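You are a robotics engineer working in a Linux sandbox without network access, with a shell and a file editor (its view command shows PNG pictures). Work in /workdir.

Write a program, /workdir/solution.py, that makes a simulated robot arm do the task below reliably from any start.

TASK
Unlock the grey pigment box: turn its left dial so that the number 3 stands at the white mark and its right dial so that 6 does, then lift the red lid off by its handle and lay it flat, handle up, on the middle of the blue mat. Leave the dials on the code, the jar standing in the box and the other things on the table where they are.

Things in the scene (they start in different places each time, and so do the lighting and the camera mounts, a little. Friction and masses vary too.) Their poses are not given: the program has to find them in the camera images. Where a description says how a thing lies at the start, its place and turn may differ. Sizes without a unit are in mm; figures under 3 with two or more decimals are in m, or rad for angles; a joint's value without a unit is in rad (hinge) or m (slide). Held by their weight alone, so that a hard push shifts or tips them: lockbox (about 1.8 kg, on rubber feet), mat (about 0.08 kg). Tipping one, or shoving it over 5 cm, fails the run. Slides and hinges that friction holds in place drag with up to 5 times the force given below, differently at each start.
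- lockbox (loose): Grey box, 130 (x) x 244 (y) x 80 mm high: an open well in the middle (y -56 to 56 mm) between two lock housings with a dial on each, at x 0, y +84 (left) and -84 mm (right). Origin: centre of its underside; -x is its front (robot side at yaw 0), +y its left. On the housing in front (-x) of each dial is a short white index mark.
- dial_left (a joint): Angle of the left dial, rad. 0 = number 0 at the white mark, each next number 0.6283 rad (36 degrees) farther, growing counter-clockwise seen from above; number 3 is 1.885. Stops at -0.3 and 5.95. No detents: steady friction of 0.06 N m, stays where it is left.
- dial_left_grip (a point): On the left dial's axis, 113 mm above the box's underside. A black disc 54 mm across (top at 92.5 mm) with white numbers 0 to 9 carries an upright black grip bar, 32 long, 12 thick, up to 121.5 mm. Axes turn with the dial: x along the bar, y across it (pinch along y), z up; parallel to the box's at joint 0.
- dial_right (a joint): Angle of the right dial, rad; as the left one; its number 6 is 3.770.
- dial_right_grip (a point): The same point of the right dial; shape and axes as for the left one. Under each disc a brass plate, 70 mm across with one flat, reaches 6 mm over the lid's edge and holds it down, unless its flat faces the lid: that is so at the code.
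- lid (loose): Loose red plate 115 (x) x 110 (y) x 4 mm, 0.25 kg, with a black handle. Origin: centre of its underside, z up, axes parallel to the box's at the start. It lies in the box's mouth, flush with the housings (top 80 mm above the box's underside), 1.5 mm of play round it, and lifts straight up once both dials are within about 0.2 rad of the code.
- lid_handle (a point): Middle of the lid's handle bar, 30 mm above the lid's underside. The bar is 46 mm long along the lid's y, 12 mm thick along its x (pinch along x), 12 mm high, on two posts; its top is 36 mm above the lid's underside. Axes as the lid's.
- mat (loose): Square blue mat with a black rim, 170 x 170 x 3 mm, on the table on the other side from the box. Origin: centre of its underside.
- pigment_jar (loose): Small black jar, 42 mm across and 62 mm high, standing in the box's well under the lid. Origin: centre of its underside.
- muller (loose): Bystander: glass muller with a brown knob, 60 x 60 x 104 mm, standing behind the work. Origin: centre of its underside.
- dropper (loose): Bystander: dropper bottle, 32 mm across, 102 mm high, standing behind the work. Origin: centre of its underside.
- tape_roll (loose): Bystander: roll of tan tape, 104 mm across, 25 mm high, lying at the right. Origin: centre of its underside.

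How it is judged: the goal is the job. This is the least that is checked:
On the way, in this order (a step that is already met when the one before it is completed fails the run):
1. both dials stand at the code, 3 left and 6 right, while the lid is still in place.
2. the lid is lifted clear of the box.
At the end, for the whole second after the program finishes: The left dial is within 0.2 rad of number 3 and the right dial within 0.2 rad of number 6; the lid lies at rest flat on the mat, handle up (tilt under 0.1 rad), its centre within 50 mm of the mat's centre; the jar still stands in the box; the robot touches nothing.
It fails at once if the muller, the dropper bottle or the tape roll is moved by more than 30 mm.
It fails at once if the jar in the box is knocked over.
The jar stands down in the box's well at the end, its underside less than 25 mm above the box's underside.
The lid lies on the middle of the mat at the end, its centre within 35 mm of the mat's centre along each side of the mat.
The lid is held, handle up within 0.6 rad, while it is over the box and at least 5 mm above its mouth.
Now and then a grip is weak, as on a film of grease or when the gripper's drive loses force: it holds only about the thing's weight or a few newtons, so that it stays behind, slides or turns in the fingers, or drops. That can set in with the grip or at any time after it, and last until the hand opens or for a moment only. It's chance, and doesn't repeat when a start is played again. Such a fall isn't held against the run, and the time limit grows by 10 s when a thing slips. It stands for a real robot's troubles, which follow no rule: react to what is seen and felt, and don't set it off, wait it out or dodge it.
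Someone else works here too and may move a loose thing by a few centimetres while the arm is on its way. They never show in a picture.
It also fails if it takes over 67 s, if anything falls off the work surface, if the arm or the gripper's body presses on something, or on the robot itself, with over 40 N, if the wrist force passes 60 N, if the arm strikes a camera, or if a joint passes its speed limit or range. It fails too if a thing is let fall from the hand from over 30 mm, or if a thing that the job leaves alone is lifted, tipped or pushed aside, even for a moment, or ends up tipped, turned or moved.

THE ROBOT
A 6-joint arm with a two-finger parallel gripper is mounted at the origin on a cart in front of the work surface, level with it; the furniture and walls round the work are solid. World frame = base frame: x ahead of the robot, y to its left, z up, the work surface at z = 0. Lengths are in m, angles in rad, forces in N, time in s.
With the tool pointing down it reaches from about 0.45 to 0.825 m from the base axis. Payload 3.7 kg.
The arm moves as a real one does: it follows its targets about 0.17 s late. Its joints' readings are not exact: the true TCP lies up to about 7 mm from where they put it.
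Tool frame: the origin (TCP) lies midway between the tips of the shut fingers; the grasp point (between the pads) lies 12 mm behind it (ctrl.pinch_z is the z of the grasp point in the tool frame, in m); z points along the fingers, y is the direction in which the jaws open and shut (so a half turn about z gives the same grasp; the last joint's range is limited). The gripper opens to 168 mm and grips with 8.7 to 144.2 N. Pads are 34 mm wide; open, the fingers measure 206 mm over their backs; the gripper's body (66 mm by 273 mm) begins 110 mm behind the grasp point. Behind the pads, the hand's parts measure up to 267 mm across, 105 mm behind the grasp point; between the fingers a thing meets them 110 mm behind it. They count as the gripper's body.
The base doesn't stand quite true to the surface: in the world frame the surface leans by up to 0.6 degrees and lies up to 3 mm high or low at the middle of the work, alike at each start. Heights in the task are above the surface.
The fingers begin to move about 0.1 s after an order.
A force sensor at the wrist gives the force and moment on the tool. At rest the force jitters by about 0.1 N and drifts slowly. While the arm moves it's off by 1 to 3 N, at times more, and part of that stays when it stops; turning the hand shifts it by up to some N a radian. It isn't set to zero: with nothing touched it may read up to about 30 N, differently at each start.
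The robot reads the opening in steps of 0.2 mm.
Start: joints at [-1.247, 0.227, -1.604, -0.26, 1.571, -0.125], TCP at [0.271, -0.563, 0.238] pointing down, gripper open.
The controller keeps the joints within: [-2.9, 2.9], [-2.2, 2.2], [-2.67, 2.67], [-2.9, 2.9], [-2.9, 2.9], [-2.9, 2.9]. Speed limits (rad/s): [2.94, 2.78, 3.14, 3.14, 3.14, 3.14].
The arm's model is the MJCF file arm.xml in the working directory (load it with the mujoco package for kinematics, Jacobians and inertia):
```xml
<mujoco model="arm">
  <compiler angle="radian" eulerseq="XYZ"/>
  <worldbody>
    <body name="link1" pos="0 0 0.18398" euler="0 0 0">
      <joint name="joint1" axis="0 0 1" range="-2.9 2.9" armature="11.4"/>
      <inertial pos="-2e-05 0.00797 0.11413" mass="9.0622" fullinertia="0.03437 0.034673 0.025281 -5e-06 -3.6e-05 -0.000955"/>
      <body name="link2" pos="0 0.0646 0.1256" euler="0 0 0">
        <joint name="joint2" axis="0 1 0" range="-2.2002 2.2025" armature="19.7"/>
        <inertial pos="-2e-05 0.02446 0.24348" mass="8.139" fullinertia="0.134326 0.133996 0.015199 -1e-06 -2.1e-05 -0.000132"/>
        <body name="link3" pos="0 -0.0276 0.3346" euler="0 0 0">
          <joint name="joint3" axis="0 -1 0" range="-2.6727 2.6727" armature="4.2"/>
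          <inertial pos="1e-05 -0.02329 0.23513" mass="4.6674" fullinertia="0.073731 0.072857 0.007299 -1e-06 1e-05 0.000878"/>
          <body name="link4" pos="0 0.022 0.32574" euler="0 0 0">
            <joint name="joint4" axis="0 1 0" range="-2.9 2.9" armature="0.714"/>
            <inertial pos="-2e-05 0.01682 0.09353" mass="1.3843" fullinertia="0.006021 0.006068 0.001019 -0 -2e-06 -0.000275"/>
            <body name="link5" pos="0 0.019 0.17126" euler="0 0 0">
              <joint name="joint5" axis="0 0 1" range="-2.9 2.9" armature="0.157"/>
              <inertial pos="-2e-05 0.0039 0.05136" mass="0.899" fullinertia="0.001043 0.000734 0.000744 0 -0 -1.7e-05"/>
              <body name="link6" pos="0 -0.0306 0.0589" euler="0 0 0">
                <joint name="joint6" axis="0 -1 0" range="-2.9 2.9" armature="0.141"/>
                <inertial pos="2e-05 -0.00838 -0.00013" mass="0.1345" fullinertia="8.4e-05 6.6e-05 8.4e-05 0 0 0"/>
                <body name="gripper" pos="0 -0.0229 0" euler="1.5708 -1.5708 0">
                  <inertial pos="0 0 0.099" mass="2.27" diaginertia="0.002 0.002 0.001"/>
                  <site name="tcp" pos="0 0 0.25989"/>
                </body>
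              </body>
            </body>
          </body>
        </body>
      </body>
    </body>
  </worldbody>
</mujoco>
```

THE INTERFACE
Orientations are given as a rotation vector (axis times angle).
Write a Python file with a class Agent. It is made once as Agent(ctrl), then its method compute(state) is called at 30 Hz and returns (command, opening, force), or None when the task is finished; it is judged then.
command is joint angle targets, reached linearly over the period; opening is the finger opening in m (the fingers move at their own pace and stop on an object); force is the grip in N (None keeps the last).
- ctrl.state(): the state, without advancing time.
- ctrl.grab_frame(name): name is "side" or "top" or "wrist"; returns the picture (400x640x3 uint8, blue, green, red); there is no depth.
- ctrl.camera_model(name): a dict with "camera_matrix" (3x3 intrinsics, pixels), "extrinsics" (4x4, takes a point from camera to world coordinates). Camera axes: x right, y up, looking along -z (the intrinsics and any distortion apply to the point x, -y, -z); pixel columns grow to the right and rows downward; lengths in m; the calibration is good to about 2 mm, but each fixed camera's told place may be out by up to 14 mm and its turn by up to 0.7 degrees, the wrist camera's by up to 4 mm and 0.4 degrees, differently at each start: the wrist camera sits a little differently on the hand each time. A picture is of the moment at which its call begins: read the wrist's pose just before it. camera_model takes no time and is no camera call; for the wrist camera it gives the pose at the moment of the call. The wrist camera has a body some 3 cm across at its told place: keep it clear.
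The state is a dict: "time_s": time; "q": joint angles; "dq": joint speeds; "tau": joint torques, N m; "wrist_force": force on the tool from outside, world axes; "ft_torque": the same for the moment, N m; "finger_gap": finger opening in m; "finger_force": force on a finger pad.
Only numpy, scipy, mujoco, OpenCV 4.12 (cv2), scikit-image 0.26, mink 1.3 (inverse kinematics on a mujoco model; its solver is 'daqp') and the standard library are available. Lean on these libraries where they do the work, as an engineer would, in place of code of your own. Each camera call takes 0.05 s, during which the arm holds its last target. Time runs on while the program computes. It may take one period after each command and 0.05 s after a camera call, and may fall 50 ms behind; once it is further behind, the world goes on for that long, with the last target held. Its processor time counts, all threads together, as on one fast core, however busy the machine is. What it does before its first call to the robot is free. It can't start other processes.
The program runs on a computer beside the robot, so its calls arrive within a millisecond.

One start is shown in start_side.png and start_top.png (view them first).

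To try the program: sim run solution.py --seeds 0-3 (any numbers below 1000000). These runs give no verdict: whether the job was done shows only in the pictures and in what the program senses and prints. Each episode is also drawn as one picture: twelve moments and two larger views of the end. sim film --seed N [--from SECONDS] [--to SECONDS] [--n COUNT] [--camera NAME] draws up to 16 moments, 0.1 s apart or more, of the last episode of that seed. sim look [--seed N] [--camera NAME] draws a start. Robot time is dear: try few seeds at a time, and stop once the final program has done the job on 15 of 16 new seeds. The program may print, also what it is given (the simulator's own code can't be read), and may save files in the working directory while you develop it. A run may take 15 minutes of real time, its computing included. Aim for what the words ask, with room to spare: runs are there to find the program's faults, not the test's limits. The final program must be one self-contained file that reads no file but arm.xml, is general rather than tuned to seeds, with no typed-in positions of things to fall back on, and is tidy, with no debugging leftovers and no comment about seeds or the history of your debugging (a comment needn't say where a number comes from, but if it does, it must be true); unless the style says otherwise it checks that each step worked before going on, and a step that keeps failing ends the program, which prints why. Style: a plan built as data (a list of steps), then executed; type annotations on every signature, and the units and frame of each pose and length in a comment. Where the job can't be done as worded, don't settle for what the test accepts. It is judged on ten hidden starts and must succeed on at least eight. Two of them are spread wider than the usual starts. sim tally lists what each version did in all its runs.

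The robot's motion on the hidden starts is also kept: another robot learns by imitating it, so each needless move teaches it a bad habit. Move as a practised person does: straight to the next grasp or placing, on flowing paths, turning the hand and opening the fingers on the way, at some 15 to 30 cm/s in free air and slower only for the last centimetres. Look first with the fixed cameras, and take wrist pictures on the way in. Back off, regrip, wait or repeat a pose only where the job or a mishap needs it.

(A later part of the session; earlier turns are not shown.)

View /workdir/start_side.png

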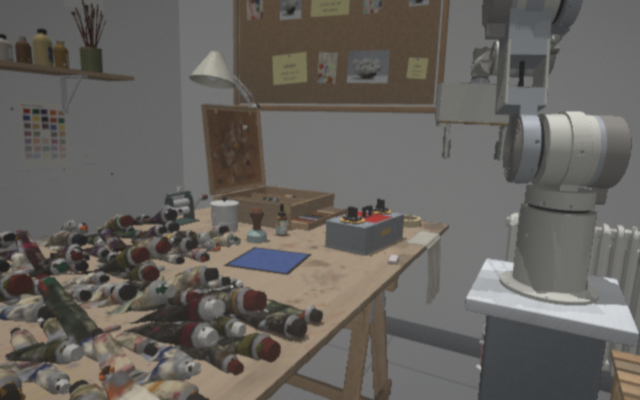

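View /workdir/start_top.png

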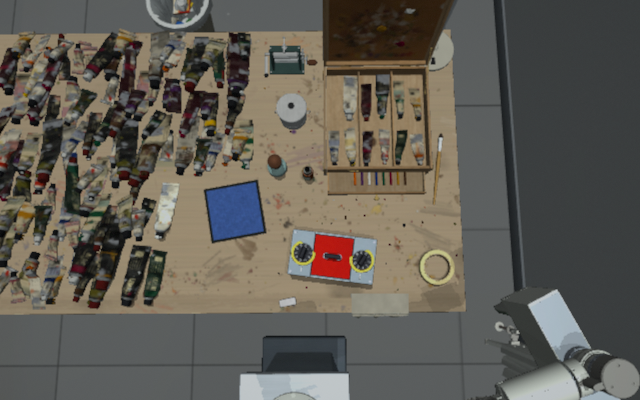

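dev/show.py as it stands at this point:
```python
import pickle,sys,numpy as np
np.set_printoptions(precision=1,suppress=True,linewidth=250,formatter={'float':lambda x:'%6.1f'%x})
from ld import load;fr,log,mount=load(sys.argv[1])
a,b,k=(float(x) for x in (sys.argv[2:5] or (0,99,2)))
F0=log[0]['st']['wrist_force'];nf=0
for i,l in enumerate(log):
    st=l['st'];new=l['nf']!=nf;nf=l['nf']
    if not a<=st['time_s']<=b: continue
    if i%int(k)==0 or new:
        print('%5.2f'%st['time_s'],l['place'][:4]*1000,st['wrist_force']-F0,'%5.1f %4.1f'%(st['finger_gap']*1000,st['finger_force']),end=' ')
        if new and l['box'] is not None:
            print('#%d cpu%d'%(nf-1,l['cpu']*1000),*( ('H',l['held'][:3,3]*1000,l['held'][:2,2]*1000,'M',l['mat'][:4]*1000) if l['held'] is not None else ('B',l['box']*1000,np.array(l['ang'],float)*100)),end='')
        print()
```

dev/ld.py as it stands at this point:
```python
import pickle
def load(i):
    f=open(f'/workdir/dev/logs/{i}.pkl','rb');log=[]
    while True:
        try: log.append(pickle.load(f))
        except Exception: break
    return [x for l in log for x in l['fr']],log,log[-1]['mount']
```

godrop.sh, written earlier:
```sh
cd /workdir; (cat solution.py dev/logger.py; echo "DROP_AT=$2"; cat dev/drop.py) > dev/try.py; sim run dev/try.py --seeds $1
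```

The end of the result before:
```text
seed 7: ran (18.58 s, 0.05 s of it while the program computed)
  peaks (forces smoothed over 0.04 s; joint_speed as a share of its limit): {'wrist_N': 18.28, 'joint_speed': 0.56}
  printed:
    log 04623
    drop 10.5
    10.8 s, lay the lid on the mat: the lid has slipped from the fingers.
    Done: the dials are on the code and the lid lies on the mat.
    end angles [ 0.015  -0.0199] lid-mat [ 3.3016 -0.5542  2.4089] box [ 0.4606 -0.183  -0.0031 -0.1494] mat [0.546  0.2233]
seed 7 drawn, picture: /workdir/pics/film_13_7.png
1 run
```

```bash
cd /workdir; sim film --seed 7 --from 10.3 --to 17.5 --n 16 --camera wrist; sh dev/godrop.sh 8 0.03;  sh dev/godrop.sh 9 0.07; sh dev/godrop.sh 10 0.11
```

```text
picture: /workdir/pics/part_0_7.png
seed 8: ran (22.07 s, 0.05 s of it while the program computed)
  peaks (forces smoothed over 0.04 s; joint_speed as a share of its limit): {'wrist_N': 16.35, 'joint_speed': 0.61}; upsets: ['mat was moved 16 mm at 2.0 s']
  printed:
    log 00318
    drop 11.5167
    11.9 s, lay the lid on the mat: the lid has slipped from the fingers.
    Done: the dials are on the code and the lid lies on the mat.
    end angles [-0.0024 -0.0024] lid-mat [ 2.5558 -3.5799  4.0663] box [ 0.5255  0.1576 -0.0034 -0.0801] mat [ 0.4395 -0.1413]
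seed 8 drawn, picture: /workdir/pics/film_14_8.png
1 run
seed 9: ran (24.03 s, 0.05 s of it while the program computed)
  peaks (forces smoothed over 0.04 s; joint_speed as a share of its limit): {'wrist_N': 21.84, 'joint_speed': 0.59}; upsets: ['mat was moved 22 mm at 16.1 s']
  printed:
    log 08630
    10.1 s, lift the lid: the lid has slipped from the fingers.
    drop 13.5
    13.8 s, lay the lid on the mat: the lid has slipped from the fingers.
    17.2 s, grasp the lid: the wrist camera does not show it.
    21.0 s, grasp the lid: the wrist camera does not show it.
    22.7 s, find the lid: it does not show with its handle up.
    Giving up: could not find the lid: it does not show with its handle up.
    end angles [ 0.0325 -0.0024] lid-mat [  27.6229 -170.768    80.0215] box [ 0.5102 -0.2164 -0.0026  0.1263] mat [0.425  0.1984]
seed 9 drawn, picture: /workdir/pics/film_15_9.png
1 run
seed 10: ran (16.67 s, 0.07 s of it while the program computed)
  peaks (forces smoothed over 0.04 s; joint_speed as a share of its limit): {'wrist_N': 20.62, 'joint_speed': 0.65}
  printed:
    log 05522
    drop 11.0583
    11.4 s, lay the lid on the mat: the lid has slipped from the fingers.
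    12.8 s, find the lid: it does not show with its handle up.
    13.8 s, find the lid: it does not show with its handle up.
    14.6 s, find the lid: it does not show with its handle up.
    15.4 s, find the lid: it does not show with its handle up.
    Giving up: could not find the lid: it does not show with its handle up.
    end angles [-0.0024 -0.0199] lid-mat [  2.642  133.1594 145.6484] box [ 0.4957  0.0577 -0.0029 -0.1885] mat [ 0.4557 -0.2218]
seed 10 drawn, picture: /workdir/pics/film_16_10.png
1 run
```

View /workdir/pics/film_15_9.png

View /workdir/pics/film_16_10.png

View /workdir/pics/film_14_8.png

```bash
cd /workdir; python dev/show.py 08630 9 11 1; python dev/show.py 08630 13.4 24 8
```

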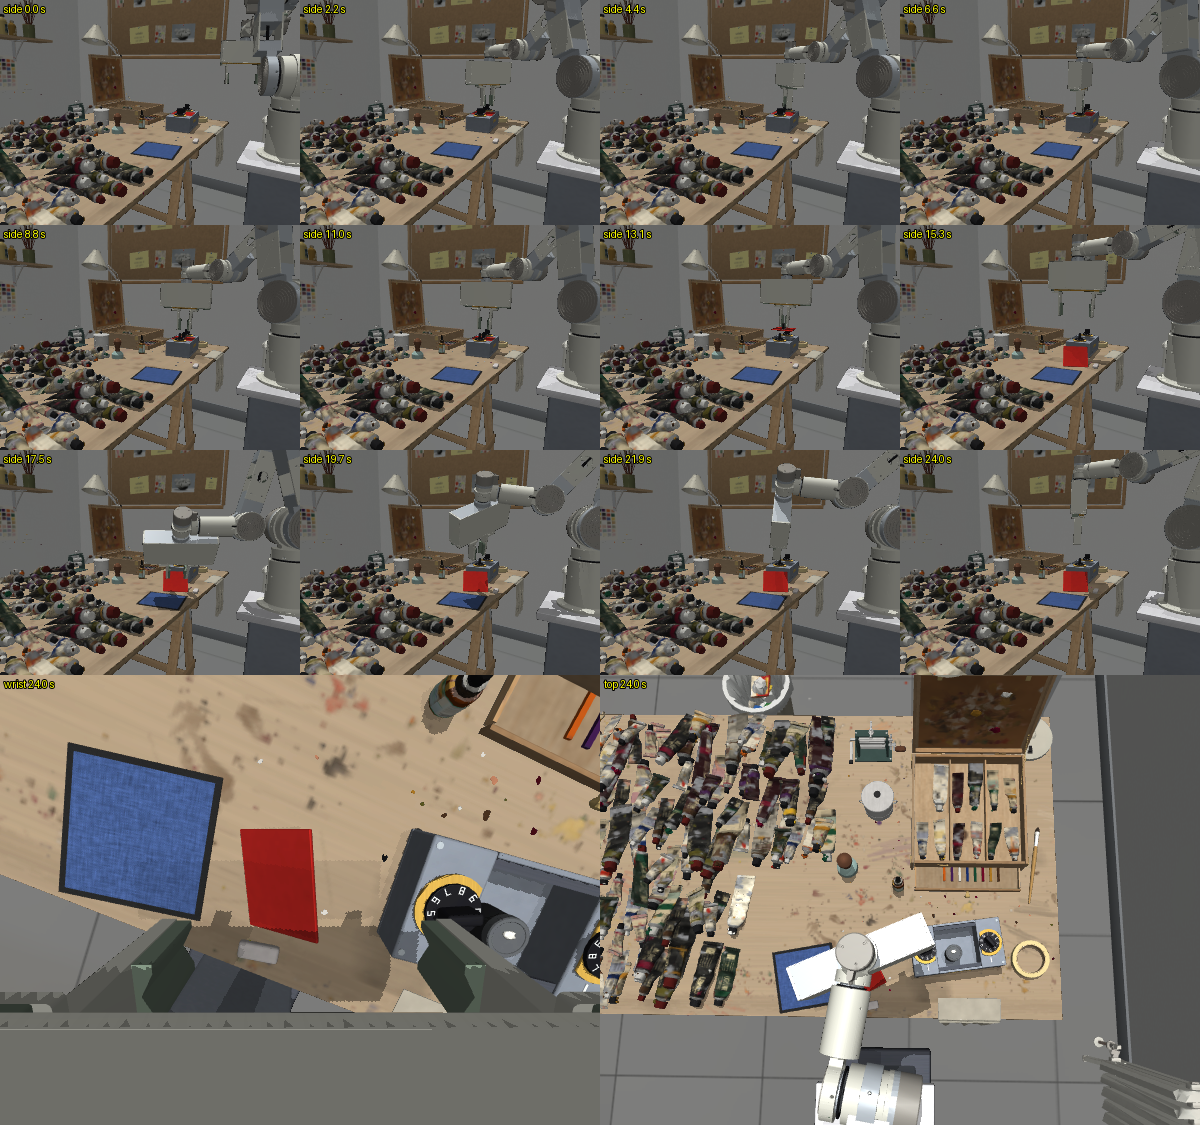

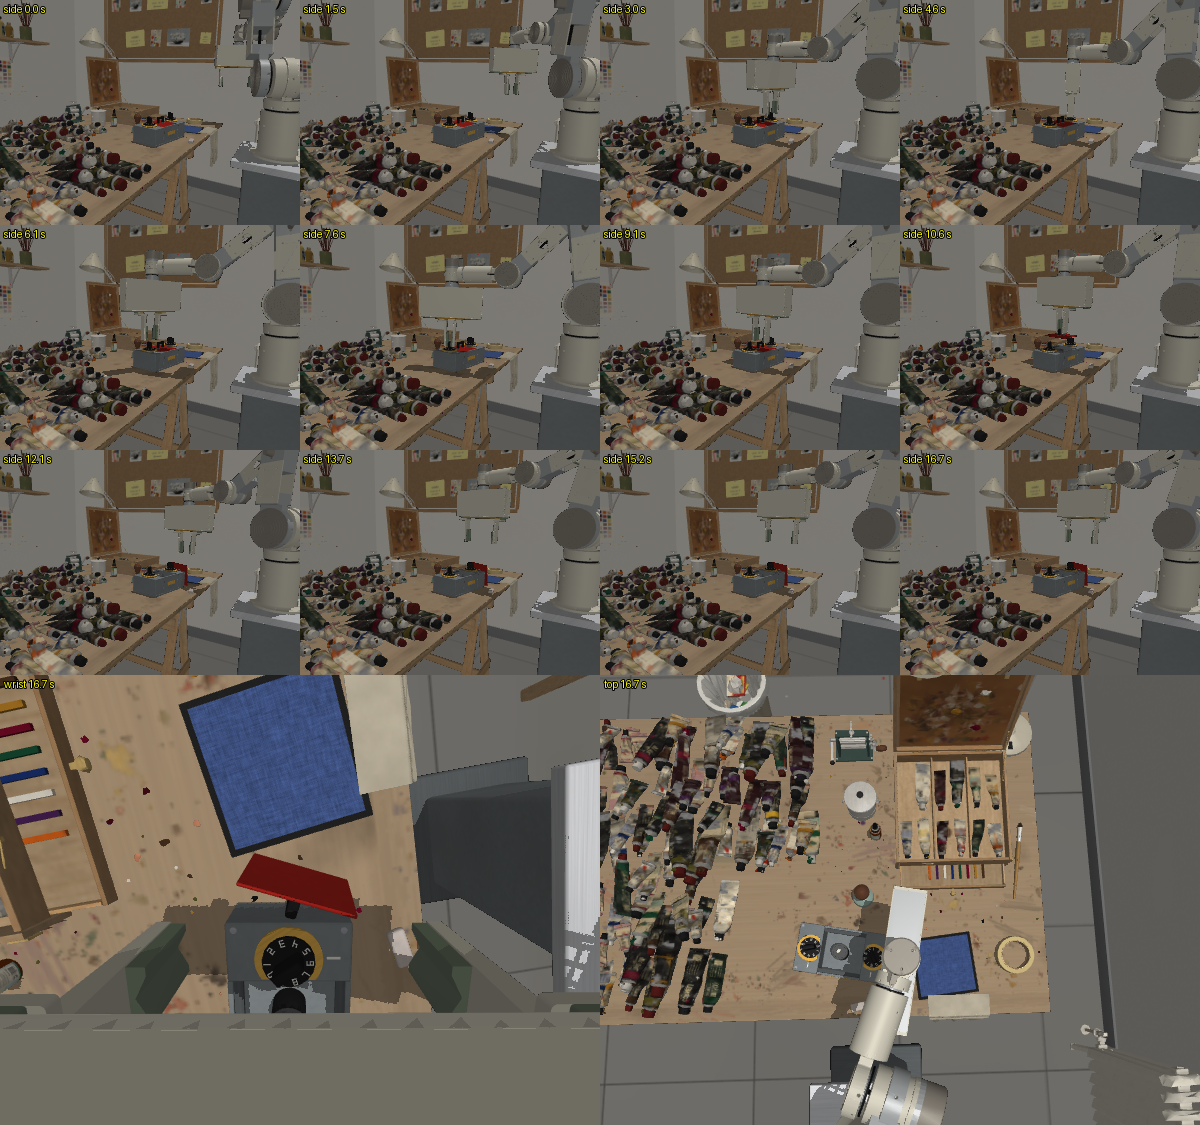

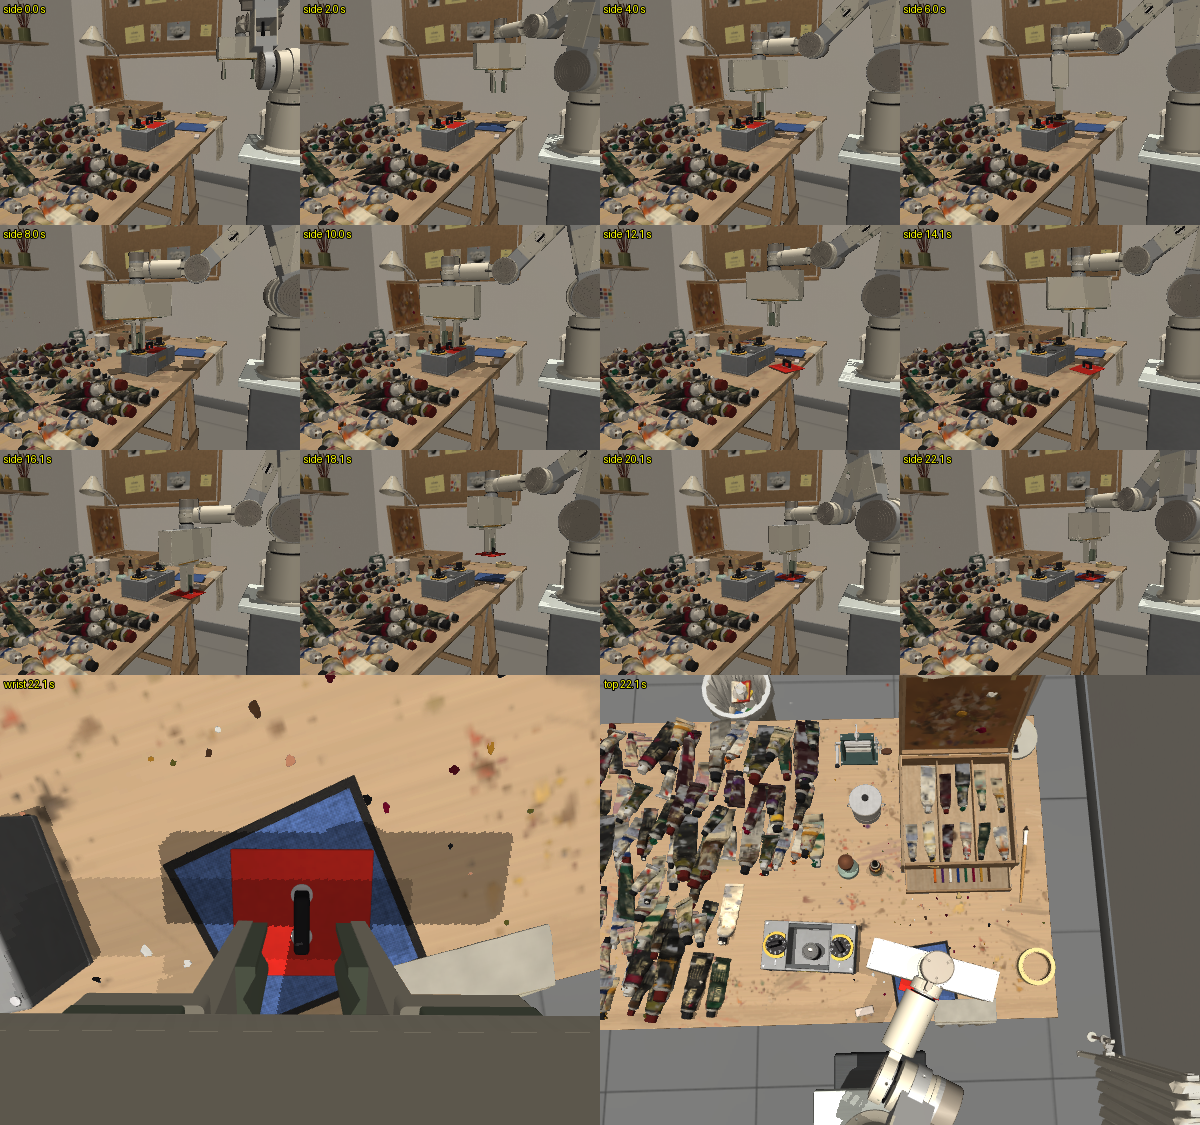

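```text
 9.00 [ 510.4 -216.7  105.7 -1443.1] [  -0.2    0.1   -0.7]  42.1  0.0 
 9.03 [ 510.2 -216.6  102.3 -1443.4] [  -0.9   -0.5   -2.3]  42.1  0.0 
 9.07 [ 510.0 -216.4   99.2 -1443.6] [  -0.8   -0.3   -1.4]  42.1  0.0 
 9.10 [ 509.8 -216.3   96.4 -1443.8] [  -0.8   -0.3   -1.6]  42.1  0.0 
 9.13 [ 509.7 -216.2   94.2 -1443.9] [  -0.9   -0.8   -1.3]  42.1  0.0 
 9.17 [ 509.6 -216.1   92.5 -1444.0] [  -0.1    0.6   -1.1]  42.1  0.0 
 9.20 [ 509.7 -216.0   91.2 -1444.1] [  -0.3   -0.1   -1.1]  42.1  0.0 
 9.23 [ 509.7 -216.1   90.5 -1444.1] [   0.0   -0.3   -0.8]  42.1  0.0 
 9.27 [ 509.9 -216.1   90.2 -1444.2] [  -0.4   -0.3   -0.8]  42.1  0.0 
 9.30 [ 510.1 -216.2   90.2 -1444.2] [  -0.3   -0.3   -0.7]  40.1  0.0 
 9.33 [ 510.3 -216.4   90.4 -1444.2] [  -0.6    0.1   -0.4]  36.7  0.0 
 9.37 [ 510.5 -216.5   90.5 -1444.3] [   0.1   -0.0   -0.4]  32.4  0.0 
 9.40 [ 510.6 -216.6   90.6 -1444.3] [  -0.1   -0.2   -0.3]  27.6  0.0 
 9.43 [ 510.6 -216.6   90.6 -1444.3] [  -0.3   -0.3   -0.2]  22.6  0.0 
 9.47 [ 510.6 -216.6   90.6 -1444.3] [  -0.1   -0.1   -0.4]  17.6  0.0 
 9.50 [ 510.6 -216.6   90.6 -1444.3] [  -0.3   -0.3   -0.4]  12.4  0.0 
 9.53 [ 510.6 -216.6   90.6 -1444.3] [   0.3   -0.1    0.2]  12.0 18.0 
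 9.57 [ 510.6 -216.6   90.6 -1444.3] [   0.3   -0.2    0.4]  12.0 18.0 
 9.60 [ 510.6 -216.6   90.6 -1444.3] [   0.2    0.0    0.5]  12.0 18.0 
 9.63 [ 510.6 -216.6   90.6 -1444.3] [   0.3   -0.0    0.5]  12.0 18.0 
 9.67 [ 510.6 -216.6   90.6 -1444.3] [   0.2   -0.1    0.6]  12.0 18.0 
 9.70 [ 510.6 -216.6   90.6 -1444.3] [   0.3    0.3    0.7]  12.0 18.0 
 9.73 [ 510.6 -216.6   90.6 -1444.3] [   1.0   -0.6    1.2]  12.0  9.0 
 9.77 [ 510.3 -216.4   90.5 -1444.3] [   0.8   -0.5    0.4]  12.0  6.6 
 9.80 [ 509.8 -216.1   90.4 -1444.3] [   0.7   -0.9   -0.6]  12.0  6.2 
 9.83 [ 509.2 -215.7   90.6 -1444.3] [  -0.1   -0.4   -1.9]  12.0  6.1 
 9.87 [ 508.9 -215.5   91.5 -1444.3] [   4.0    0.4   -1.8]  12.0  6.1 
 9.90 [ 508.9 -215.5   93.3 -1444.3] [   2.8    0.2   -1.4]  12.0  6.0 
 9.93 [ 509.0 -215.6   95.6 -1444.3] [  -0.6   -0.5   -1.8]  12.0  6.0 
 9.97 [ 509.1 -215.8   98.4 -1444.3] [  -0.8    0.2   -2.6]  12.0  6.0 
10.00 [ 509.2 -215.9  101.6 -1444.3] [  -1.0    0.3   -2.0]  12.0  6.0 
10.03 [ 509.5 -216.0  105.3 -1444.3] [  -0.0   -0.5   -1.7]  12.0  6.0 
10.07 [ 509.8 -216.2  109.1 -1444.3] [  -1.0   -0.4   -0.8]  11.8  5.9 
10.10 [ 510.0 -216.4  113.0 -1444.3] [  -0.8   -0.6   -0.0]   6.9  0.0 
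10.13 [ 510.3 -216.5  116.9 -1444.3] [  -0.3   -0.1    0.1]   3.5  0.0 
10.17 [ 510.4 -216.6  120.8 -1444.3] [  -0.8    0.2    0.6]   1.7  0.0 
10.20 [ 510.8 -216.8  124.5 -1444.3] [  -0.3    0.1    0.9]   0.8  0.0 
10.23 [ 511.2 -217.1  127.7 -1444.3] [  -0.2    0.4    1.5]   2.7  0.0 
10.27 [ 511.5 -217.3  130.0 -1444.3] [   0.2   -0.2    1.7]   6.2  0.0 
10.30 [ 511.6 -217.3  131.2 -1444.3] [   0.5   -0.5    1.5]  10.4  0.0 
10.33 [ 511.4 -217.2  131.6 -1444.3] [   0.2   -0.3    0.8]  15.2  0.0 
10.37 [ 511.0 -217.0  131.3 -1444.3] [   0.3   -0.1   -0.5]  20.3  0.0 
10.40 [ 510.6 -216.7  130.8 -1444.3] [   0.1   -0.0   -0.7]  25.3  0.0 
10.43 [ 510.3 -216.5  130.4 -1444.4] [  -0.2   -0.2   -0.3]  30.5  0.0 
10.47 [ 510.1 -216.4  130.1 -1444.4] [  -0.4    0.3   -0.7]  35.7  0.0 
10.50 [ 510.0 -216.3  129.8 -1444.4] [  -0.5   -0.0   -0.7]  38.8  0.0 
10.58 [ 509.9 -216.3  129.5 -1444.4] [  -0.3   -0.2   -0.5]  41.5  0.0 #11 cpu44 B [ 510.2 -216.4   -2.6  126.3    1.0   -0.0] [ 191.7  376.7]
10.62 [ 509.9 -216.3  129.6 -1444.4] [  -0.0   -0.0   -0.7]  41.7  0.0 
10.65 [ 510.0 -216.3  129.7 -1444.4] [  -0.0   -0.2   -0.6]  41.9  0.0 
10.68 [ 510.0 -216.4  129.7 -1444.4] [  -0.1   -0.3   -0.3]  41.9  0.0 
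10.72 [ 510.1 -216.4  129.7 -1444.4] [  -0.2   -0.1   -0.3]  41.9  0.0 
10.75 [ 510.1 -216.4  129.7 -1444.4] [  -0.2    0.0   -0.4]  42.1  0.0 
10.78 [ 510.1 -216.4  129.7 -1444.4] [  -0.1   -0.2   -0.6]  42.1  0.0 
10.82 [ 510.1 -216.4  129.7 -1444.4] [  -0.1   -0.1   -0.3]  42.1  0.0 
10.85 [ 510.1 -216.4  129.7 -1444.5] [  -0.2   -0.1   -0.2]  42.1  0.0 
10.88 [ 510.1 -216.4  129.8 -1444.4] [  -0.3   -0.2   -0.5]  42.1  0.0 
10.92 [ 510.1 -216.4  129.9 -1444.4] [  -0.2   -0.2   -0.6]  42.1  0.0 
10.95 [ 510.2 -216.4  130.1 -1444.4] [   0.1   -0.5   -0.0]  42.1  0.0 
10.98 [ 510.1 -216.4  130.2 -1444.4] [   0.1   -0.3   -0.3]  42.1  0.0 
13.60 [ 500.2 -118.8  159.9 -1441.3] [   0.5    0.8   -2.9]  12.0 18.0 
13.72 [ 497.3  -87.3  160.9 -1441.3] [   0.8   -1.8    0.9]  15.1  0.0 #15 cpu47 H [  -0.4    0.7   36.1] [ -26.3   18.7] M [ 464.0  216.4    0.0  196.3]
13.92 [ 491.4  -34.3  161.8 -1440.8] [  -0.5   -0.2   -0.8]   1.0  0.0 
14.18 [ 488.7   -9.7  163.8 -1439.4] [  -0.1   -0.0   -0.4]  30.1  0.0 
14.33 [ 488.1  -10.8  162.9 -1443.4] [   0.4   -0.3   -0.5]  41.5  0.0 #16 cpu32 B [ 510.2 -216.4   -2.6  126.3    1.0   -0.0] [ 191.7  376.7]
14.50 [ 487.6  -10.7  162.4 -1443.7] [   0.5   -0.2   -0.4]  47.3  0.0 
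14.77 [ 489.4  -30.2  184.2 -1441.1] [   0.4   -0.7   -0.8]  87.2  0.0 
15.03 [ 493.4  -52.1  216.0 -1445.4] [   0.4   -0.5    1.0] 128.7  0.0 
15.22 [ 492.4  -51.8  216.2 -1442.6] [   0.0   -0.2   -0.1] 139.7  0.0 #17 cpu75 B [ 510.2 -216.4   -2.6  126.3    1.0   -0.0] [ 191.7  376.7]
15.35 [ 492.6  -51.6  216.5 -1441.8] [  -0.3   -0.4   -1.1] 138.2  0.0 
15.62 [ 488.6  -43.3  204.0 -1412.2] [   0.3   -2.8    2.7] 100.0  0.0 
15.77 [ 479.1  -22.9  181.0 -1354.3] [  -0.9   -3.6    3.5]  76.6  0.0 #18 cpu32 B [ 510.2 -216.4   -2.6  126.3    1.0   -0.0] [ 191.7  376.7]
15.93 [ 465.6    5.8  150.0 -1277.1] [   0.5   -1.0    2.1]  50.6  0.0 
16.12 [ 447.8   36.7  111.0 -1190.0] [  -0.0    1.8   -0.1]  42.3  0.0 #19 cpu33 B [ 510.2 -216.4   -2.6  126.3    1.0   -0.0] [ 191.7  376.7]
16.25 [ 434.4   55.1   84.6 -1129.4] [   0.7    2.7   -1.9]  42.1  0.0 
16.47 [ 428.6   65.1   73.2 -1097.9] [  -0.5    1.4   -1.6]  42.1  0.0 #20 cpu27 B [ 510.2 -216.4   -2.6  126.3    1.0   -0.0] [ 191.7  376.7]
16.57 [ 430.8   64.6   76.2 -1104.4] [   0.7   -0.8    0.1]  42.1  0.0 
16.82 [ 431.6   64.0   77.3 -1108.4] [  -0.3   -0.1   -0.2]  42.1  0.0 #21 cpu21 B [ 510.2 -216.4   -2.6  126.3    1.0   -0.0] [ 191.7  376.7]
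16.88 [ 431.4   63.9   76.9 -1108.1] [   0.0   -0.2   -0.2]  42.1  0.0 
17.17 [ 430.9   64.3   75.9 -1105.8] [   0.1   -0.0   -0.4]  42.1  0.0 #22 cpu22 B [ 510.2 -216.4   -2.6  126.3    1.0   -0.0] [ 191.7  376.7]
17.25 [ 430.9   64.4   75.9 -1105.4] [  -0.3   -0.1   -0.3]  42.1  0.0 #23 cpu25 B [ 510.2 -216.4   -2.6  126.3    1.0   -0.0] [ 191.7  376.7]
17.52 [ 429.5   63.8   77.0 -1102.5] [  -0.1   -0.5   -2.4]  61.4  0.0 
17.78 [ 429.6   64.5  119.5 -1096.1] [  -0.9    0.6   -1.7] 102.9  0.0 
18.05 [ 439.0   54.5  191.8 -1101.3] [   0.9   -0.1    1.9] 138.6  0.0 
18.32 [ 446.9   32.7  219.5 -1108.7] [  -0.7   -1.2    1.7] 139.9  0.0 
18.58 [ 448.7   26.1  217.4 -1110.0] [   0.5   -0.8   -0.0] 139.9  0.0 
18.70 [ 448.3   28.5  217.4 -1104.6] [   0.1   -0.1   -0.5] 139.9  0.0 #24 cpu66 B [ 510.2 -216.4   -2.6  126.3    1.0   -0.0] [ 191.7  376.7]
18.90 [ 448.6   29.1  217.7 -1099.5] [  -0.0    0.2    0.6] 130.3  0.0 
19.17 [ 448.3   28.8  207.5 -971.0] [  -1.6   -2.4    0.7]  89.6  0.0 
19.25 [ 447.6   30.4  201.4 -887.3] [  -0.7   -2.3    0.1]  76.6  0.0 #25 cpu32 B [ 510.2 -216.4   -2.6  126.3    1.0   -0.0] [ 191.7  376.7]
19.48 [ 445.2   35.9  182.6 -636.1] [   0.5   -0.7    0.6]  44.2  0.0 
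19.60 [ 443.9   38.1  172.2 -505.2] [  -1.2   -1.2    0.5]  42.3  0.0 #26 cpu41 B [ 510.2 -216.4   -2.6  126.3    1.0   -0.0] [ 191.7  376.7]
19.80 [ 441.6   41.8  154.8 -287.4] [   0.9    1.1    0.9]  42.1  0.0 
19.95 [ 439.4   44.4  141.0 -119.0] [  -1.2   -0.5    0.7]  42.1  0.0 #27 cpu37 B [ 510.2 -216.4   -2.6  126.3    1.0   -0.0] [ 191.7  376.7]
20.12 [ 436.0   46.5  124.9   64.2] [   0.6    0.5   -0.1]  42.1  0.0 
20.30 [ 433.1   49.3  108.4  259.7] [  -0.6    1.0   -1.9]  42.1  0.0 #28 cpu27 B [ 510.2 -216.4   -2.6  126.3    1.0   -0.0] [ 191.7  376.7]
20.43 [ 431.9   51.4  100.7  353.5] [  -0.3    0.9   -2.0]  42.1  0.0 
20.65 [ 433.6   52.0  101.1  389.6] [   0.5    0.2   -0.3]  42.1  0.0 #29 cpu31 B [ 510.2 -216.4   -2.6  126.3    1.0   -0.0] [ 191.7  376.7]
20.75 [ 433.8   51.8  101.4  390.9] [   0.2    0.0   -0.4]  42.1  0.0 
21.00 [ 434.0   51.6  101.4  390.9] [   0.0    0.0   -0.3]  42.1  0.0 #30 cpu31 B [ 510.2 -216.4   -2.6  126.3    1.0   -0.0] [ 191.7  376.7]
21.08 [ 433.9   51.5  101.1  391.3] [  -0.0   -0.0   -0.2]  42.1  0.0 #31 cpu29 B [ 510.2 -216.4   -2.6  126.3    1.0   -0.0] [ 191.7  376.7]
21.12 [ 433.8   51.5  101.0  391.4] [  -0.3    0.1   -0.6]  42.1  0.0 
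21.38 [ 432.9   50.7  104.4  396.2] [  -0.9   -0.2   -3.1]  66.6  0.0 
21.65 [ 435.2   48.0  153.3  400.4] [  -2.8    2.7   -2.6] 108.1  0.0 
21.92 [ 444.5   33.6  211.5  386.0] [   0.2    1.2    4.2] 139.3  0.0 
22.18 [ 451.2   17.0  217.4  390.6] [  -0.9   -0.2    1.4] 139.9  0.0 
22.45 [ 458.1    1.6  218.3  383.8] [   1.4   -2.2    0.8] 139.9  0.0 
22.73 [ 458.3    4.0  217.3  391.8] [  -0.7   -0.2   -0.2] 139.9  0.0 #32 cpu58 B [ 510.2 -216.4   -2.6  126.3    1.0   -0.0] [ 191.7  376.7]
```

```bash
cd /workdir; python dev/show.py 00640 10.6 15.2 3; python - <<'E'
import sys;sys.path.insert(0,'dev')
from ld import load;import glob,os,numpy as np
for f in sorted(glob.glob('dev/logs/*')):
    i=os.path.basename(f)[:5];fr,log,_=load(i)
    print(i,[round(l['held'][2,3]*1000,1) for l in log if l['fr'] and l['held'] is not None],[round(l['st']['time_s'],2) for l in log if 2<l['st']['finger_force']<.7*l['grip'] and l['op']==0])
E
```

```text
10.65 [ 532.3  125.3   90.1 -1787.1] [   0.1   -0.3   -0.1]  17.6  0.0 
10.75 [ 532.3  125.2   90.1 -1787.2] [   0.2   -0.3    0.3]  12.0 18.0 
10.85 [ 532.3  125.2   90.1 -1787.2] [   0.3   -0.4    1.0]  12.0 18.0 
10.95 [ 531.9  125.2   90.1 -1787.2] [   0.6   -0.5   -2.3]  12.0 18.0 
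11.05 [ 530.7  124.8   91.9 -1787.2] [   4.5   -1.0   -4.2]  12.0 18.0 
11.15 [ 530.7  124.8   98.5 -1787.2] [  -0.5    0.4   -3.9]  12.0 18.0 
11.25 [ 531.5  124.8  109.0 -1787.2] [  -0.8   -0.3   -2.7]  12.0 18.0 
11.35 [ 532.1  124.9  120.5 -1787.2] [  -0.8   -0.4   -3.0]  12.0 18.0 
11.45 [ 532.2  124.9  131.7 -1787.2] [   0.1   -0.2   -1.8]  12.0 18.0 
11.55 [ 532.2  124.5  142.4 -1787.3] [   0.0    0.8   -1.4]  12.0 18.0 
11.65 [ 532.5  120.3  151.5 -1784.6] [  -0.1    1.7   -1.6]  12.0 18.0 
11.73 [ 533.0  110.0  156.2 -1782.9] [  -1.0    4.9   -2.5]  12.0 18.0 #14 cpu35 H [  -0.3    0.0   18.3] [  -4.4  -13.8] M [ 544.0 -214.6    0.0 -589.0]
11.80 [ 534.2   96.8  158.9 -1784.5] [  -0.9    0.7   -0.4]  12.0 18.0 
11.90 [ 535.4   73.7  160.2 -1785.2] [  -0.3    0.7   -0.8]  12.0 18.0 
12.00 [ 536.1   46.6  160.3 -1787.0] [  -0.2   -0.8   -1.4]  12.0 18.0 
12.12 [ 537.0   14.3  160.8 -1787.9] [   1.0    1.2   -2.9]  12.0 18.0 #15 cpu29 H [  -0.4    0.1   18.1] [  -1.1  -11.1] M [ 544.0 -214.6    0.0 -589.0]
12.15 [ 537.0    4.6  160.7 -1787.8] [   1.0   -0.7   -3.4]  12.0 18.0 
12.25 [ 537.3  -21.5  161.0 -1789.3] [   1.1   -0.2   -2.8]  12.0 18.0 
12.35 [ 538.5  -48.4  161.6 -1788.5] [   0.0    0.3   -1.4]  12.0 18.0 
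12.50 [ 539.9  -89.5  161.5 -1788.5] [   0.6   -0.6   -2.2]  12.0 18.0 #16 cpu38 H [  -0.6   -0.2   17.8] [   9.2  -39.1] M [ 526.0 -223.6   -2.8 -589.0]
12.60 [ 540.5 -116.5  160.0 -1790.2] [  -1.1   -0.6   -2.1]  12.0 18.0 
12.70 [ 541.5 -143.3  155.6 -1788.2] [   1.1   -0.7    0.9]  12.0 18.0 
12.80 [ 539.6 -171.7  144.7 -1788.2] [   1.0    0.7   -0.3]  12.0 18.0 
12.88 [ 536.1 -194.1  131.9 -1789.5] [   0.8    0.3    0.1]  12.0 18.0 #17 cpu27 H [  -0.0   -0.2   18.2] [ -11.4  -32.0] M [ 544.0 -226.6   -2.8 -589.0]
12.95 [ 531.7 -208.5  119.3 -1791.8] [  -0.2   -4.3   -2.7]  12.0 18.0 
13.05 [ 527.8 -221.0  101.8 -1793.6] [  -0.9   -1.8   -1.4]  12.0 18.0 
13.15 [ 529.1 -225.8   84.5 -1793.0] [   0.0   -1.3   -1.4]  12.0 18.0 
13.25 [ 533.1 -227.0   65.9 -1791.0] [  -0.4    1.3   -1.8]  12.0  9.0 
13.35 [ 537.9 -227.4   47.8 -1789.5] [   0.9   -0.1   -4.4]  12.0  9.0 
13.45 [ 540.4 -227.1   33.0 -1788.7] [   0.0   -0.2   -3.8]  12.0  9.0 
13.55 [ 541.1 -226.9   25.0 -1788.7] [  -0.4    0.0   -4.3]  12.0  9.0 
13.65 [ 542.6 -227.2   23.9 -1788.4] [   0.4   -0.1   -2.4]  12.0  9.0 
13.75 [ 544.2 -227.7   24.7 -1787.9] [   0.2   -0.3   -1.9]  12.0  9.0 
13.85 [ 544.6 -227.5   23.7 -1787.6] [   0.2   -0.7   -2.1]  12.0  9.0 
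13.95 [ 544.5 -227.2   21.5 -1787.4] [  -0.1   -0.0   -2.2]  12.0  9.0 
14.05 [ 544.5 -227.1   19.6 -1787.4] [  -1.4    0.3    1.7]  12.0  9.0 
14.15 [ 544.5 -227.1   18.0 -1787.4] [  -0.8    0.1    1.1]  12.0  9.0 
14.25 [ 544.5 -227.1   16.6 -1787.4] [   0.9   -0.2    0.9]  12.0  9.0 
14.35 [ 544.5 -227.0   15.1 -1787.3] [   2.1   -0.8    0.9]  12.0  9.0 
14.45 [ 544.3 -226.8   13.6 -1787.2] [   2.2   -0.6    1.0]  12.0  9.0 
14.55 [ 544.1 -226.6   12.0 -1787.2] [   1.8   -0.6    0.6]  12.0  9.0 
14.65 [ 543.9 -226.5   11.0 -1787.2] [   2.3   -0.5    1.1]  12.0  9.0 
14.75 [ 543.8 -226.5   10.6 -1787.2] [   2.4   -0.7    0.9]  12.0  9.0 
14.85 [ 543.8 -226.5   10.5 -1787.2] [   1.8   -0.5    0.7]  12.0  9.0 
14.95 [ 543.8 -226.5   10.5 -1787.2] [   2.0   -0.3    0.6]  12.0  9.0 
15.05 [ 543.7 -226.4   10.4 -1787.2] [   0.0    0.1    0.2]  21.6  0.0 
15.15 [ 543.5 -226.3   10.3 -1787.2] [   0.0    0.1    0.1]  36.3  0.0 
00318 [np.float64(18.4), np.float64(18.4), np.float64(17.6), np.float64(17.7), np.float64(18.4), np.float64(17.9), np.float64(17.9)] [7.62]
00640 [np.float64(18.3), np.float64(18.1), np.float64(17.8), np.float64(18.2), np.float64(18.2)] [4.02, 7.93]
03832 [np.float64(18.6), np.float64(18.7), np.float64(18.7), np.float64(18.6), np.float64(17.3), np.float64(17.3)] [6.52]
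04623 [np.float64(18.4), np.float64(18.7), np.float64(18.7), np.float64(16.8), np.float64(16.3), np.float64(16.3)] [2.6]
05522 [np.float64(17.7), np.float64(17.7)] [3.49]
08630 [np.float64(17.9), np.float64(36.1)] [2.67, 9.73, 9.77, 9.8, 9.83, 9.87, 9.9, 9.93, 9.97, 10.0, 10.03, 10.07]
08691 [np.float64(18.9), np.float64(18.7), np.float64(18.2), np.float64(17.9), np.float64(17.9)] [3.32, 6.78]
19386 [np.float64(18.4), np.float64(18.0), np.float64(18.3), np.float64(18.4), np.float64(17.5), np.float64(17.5)] [4.07]
```

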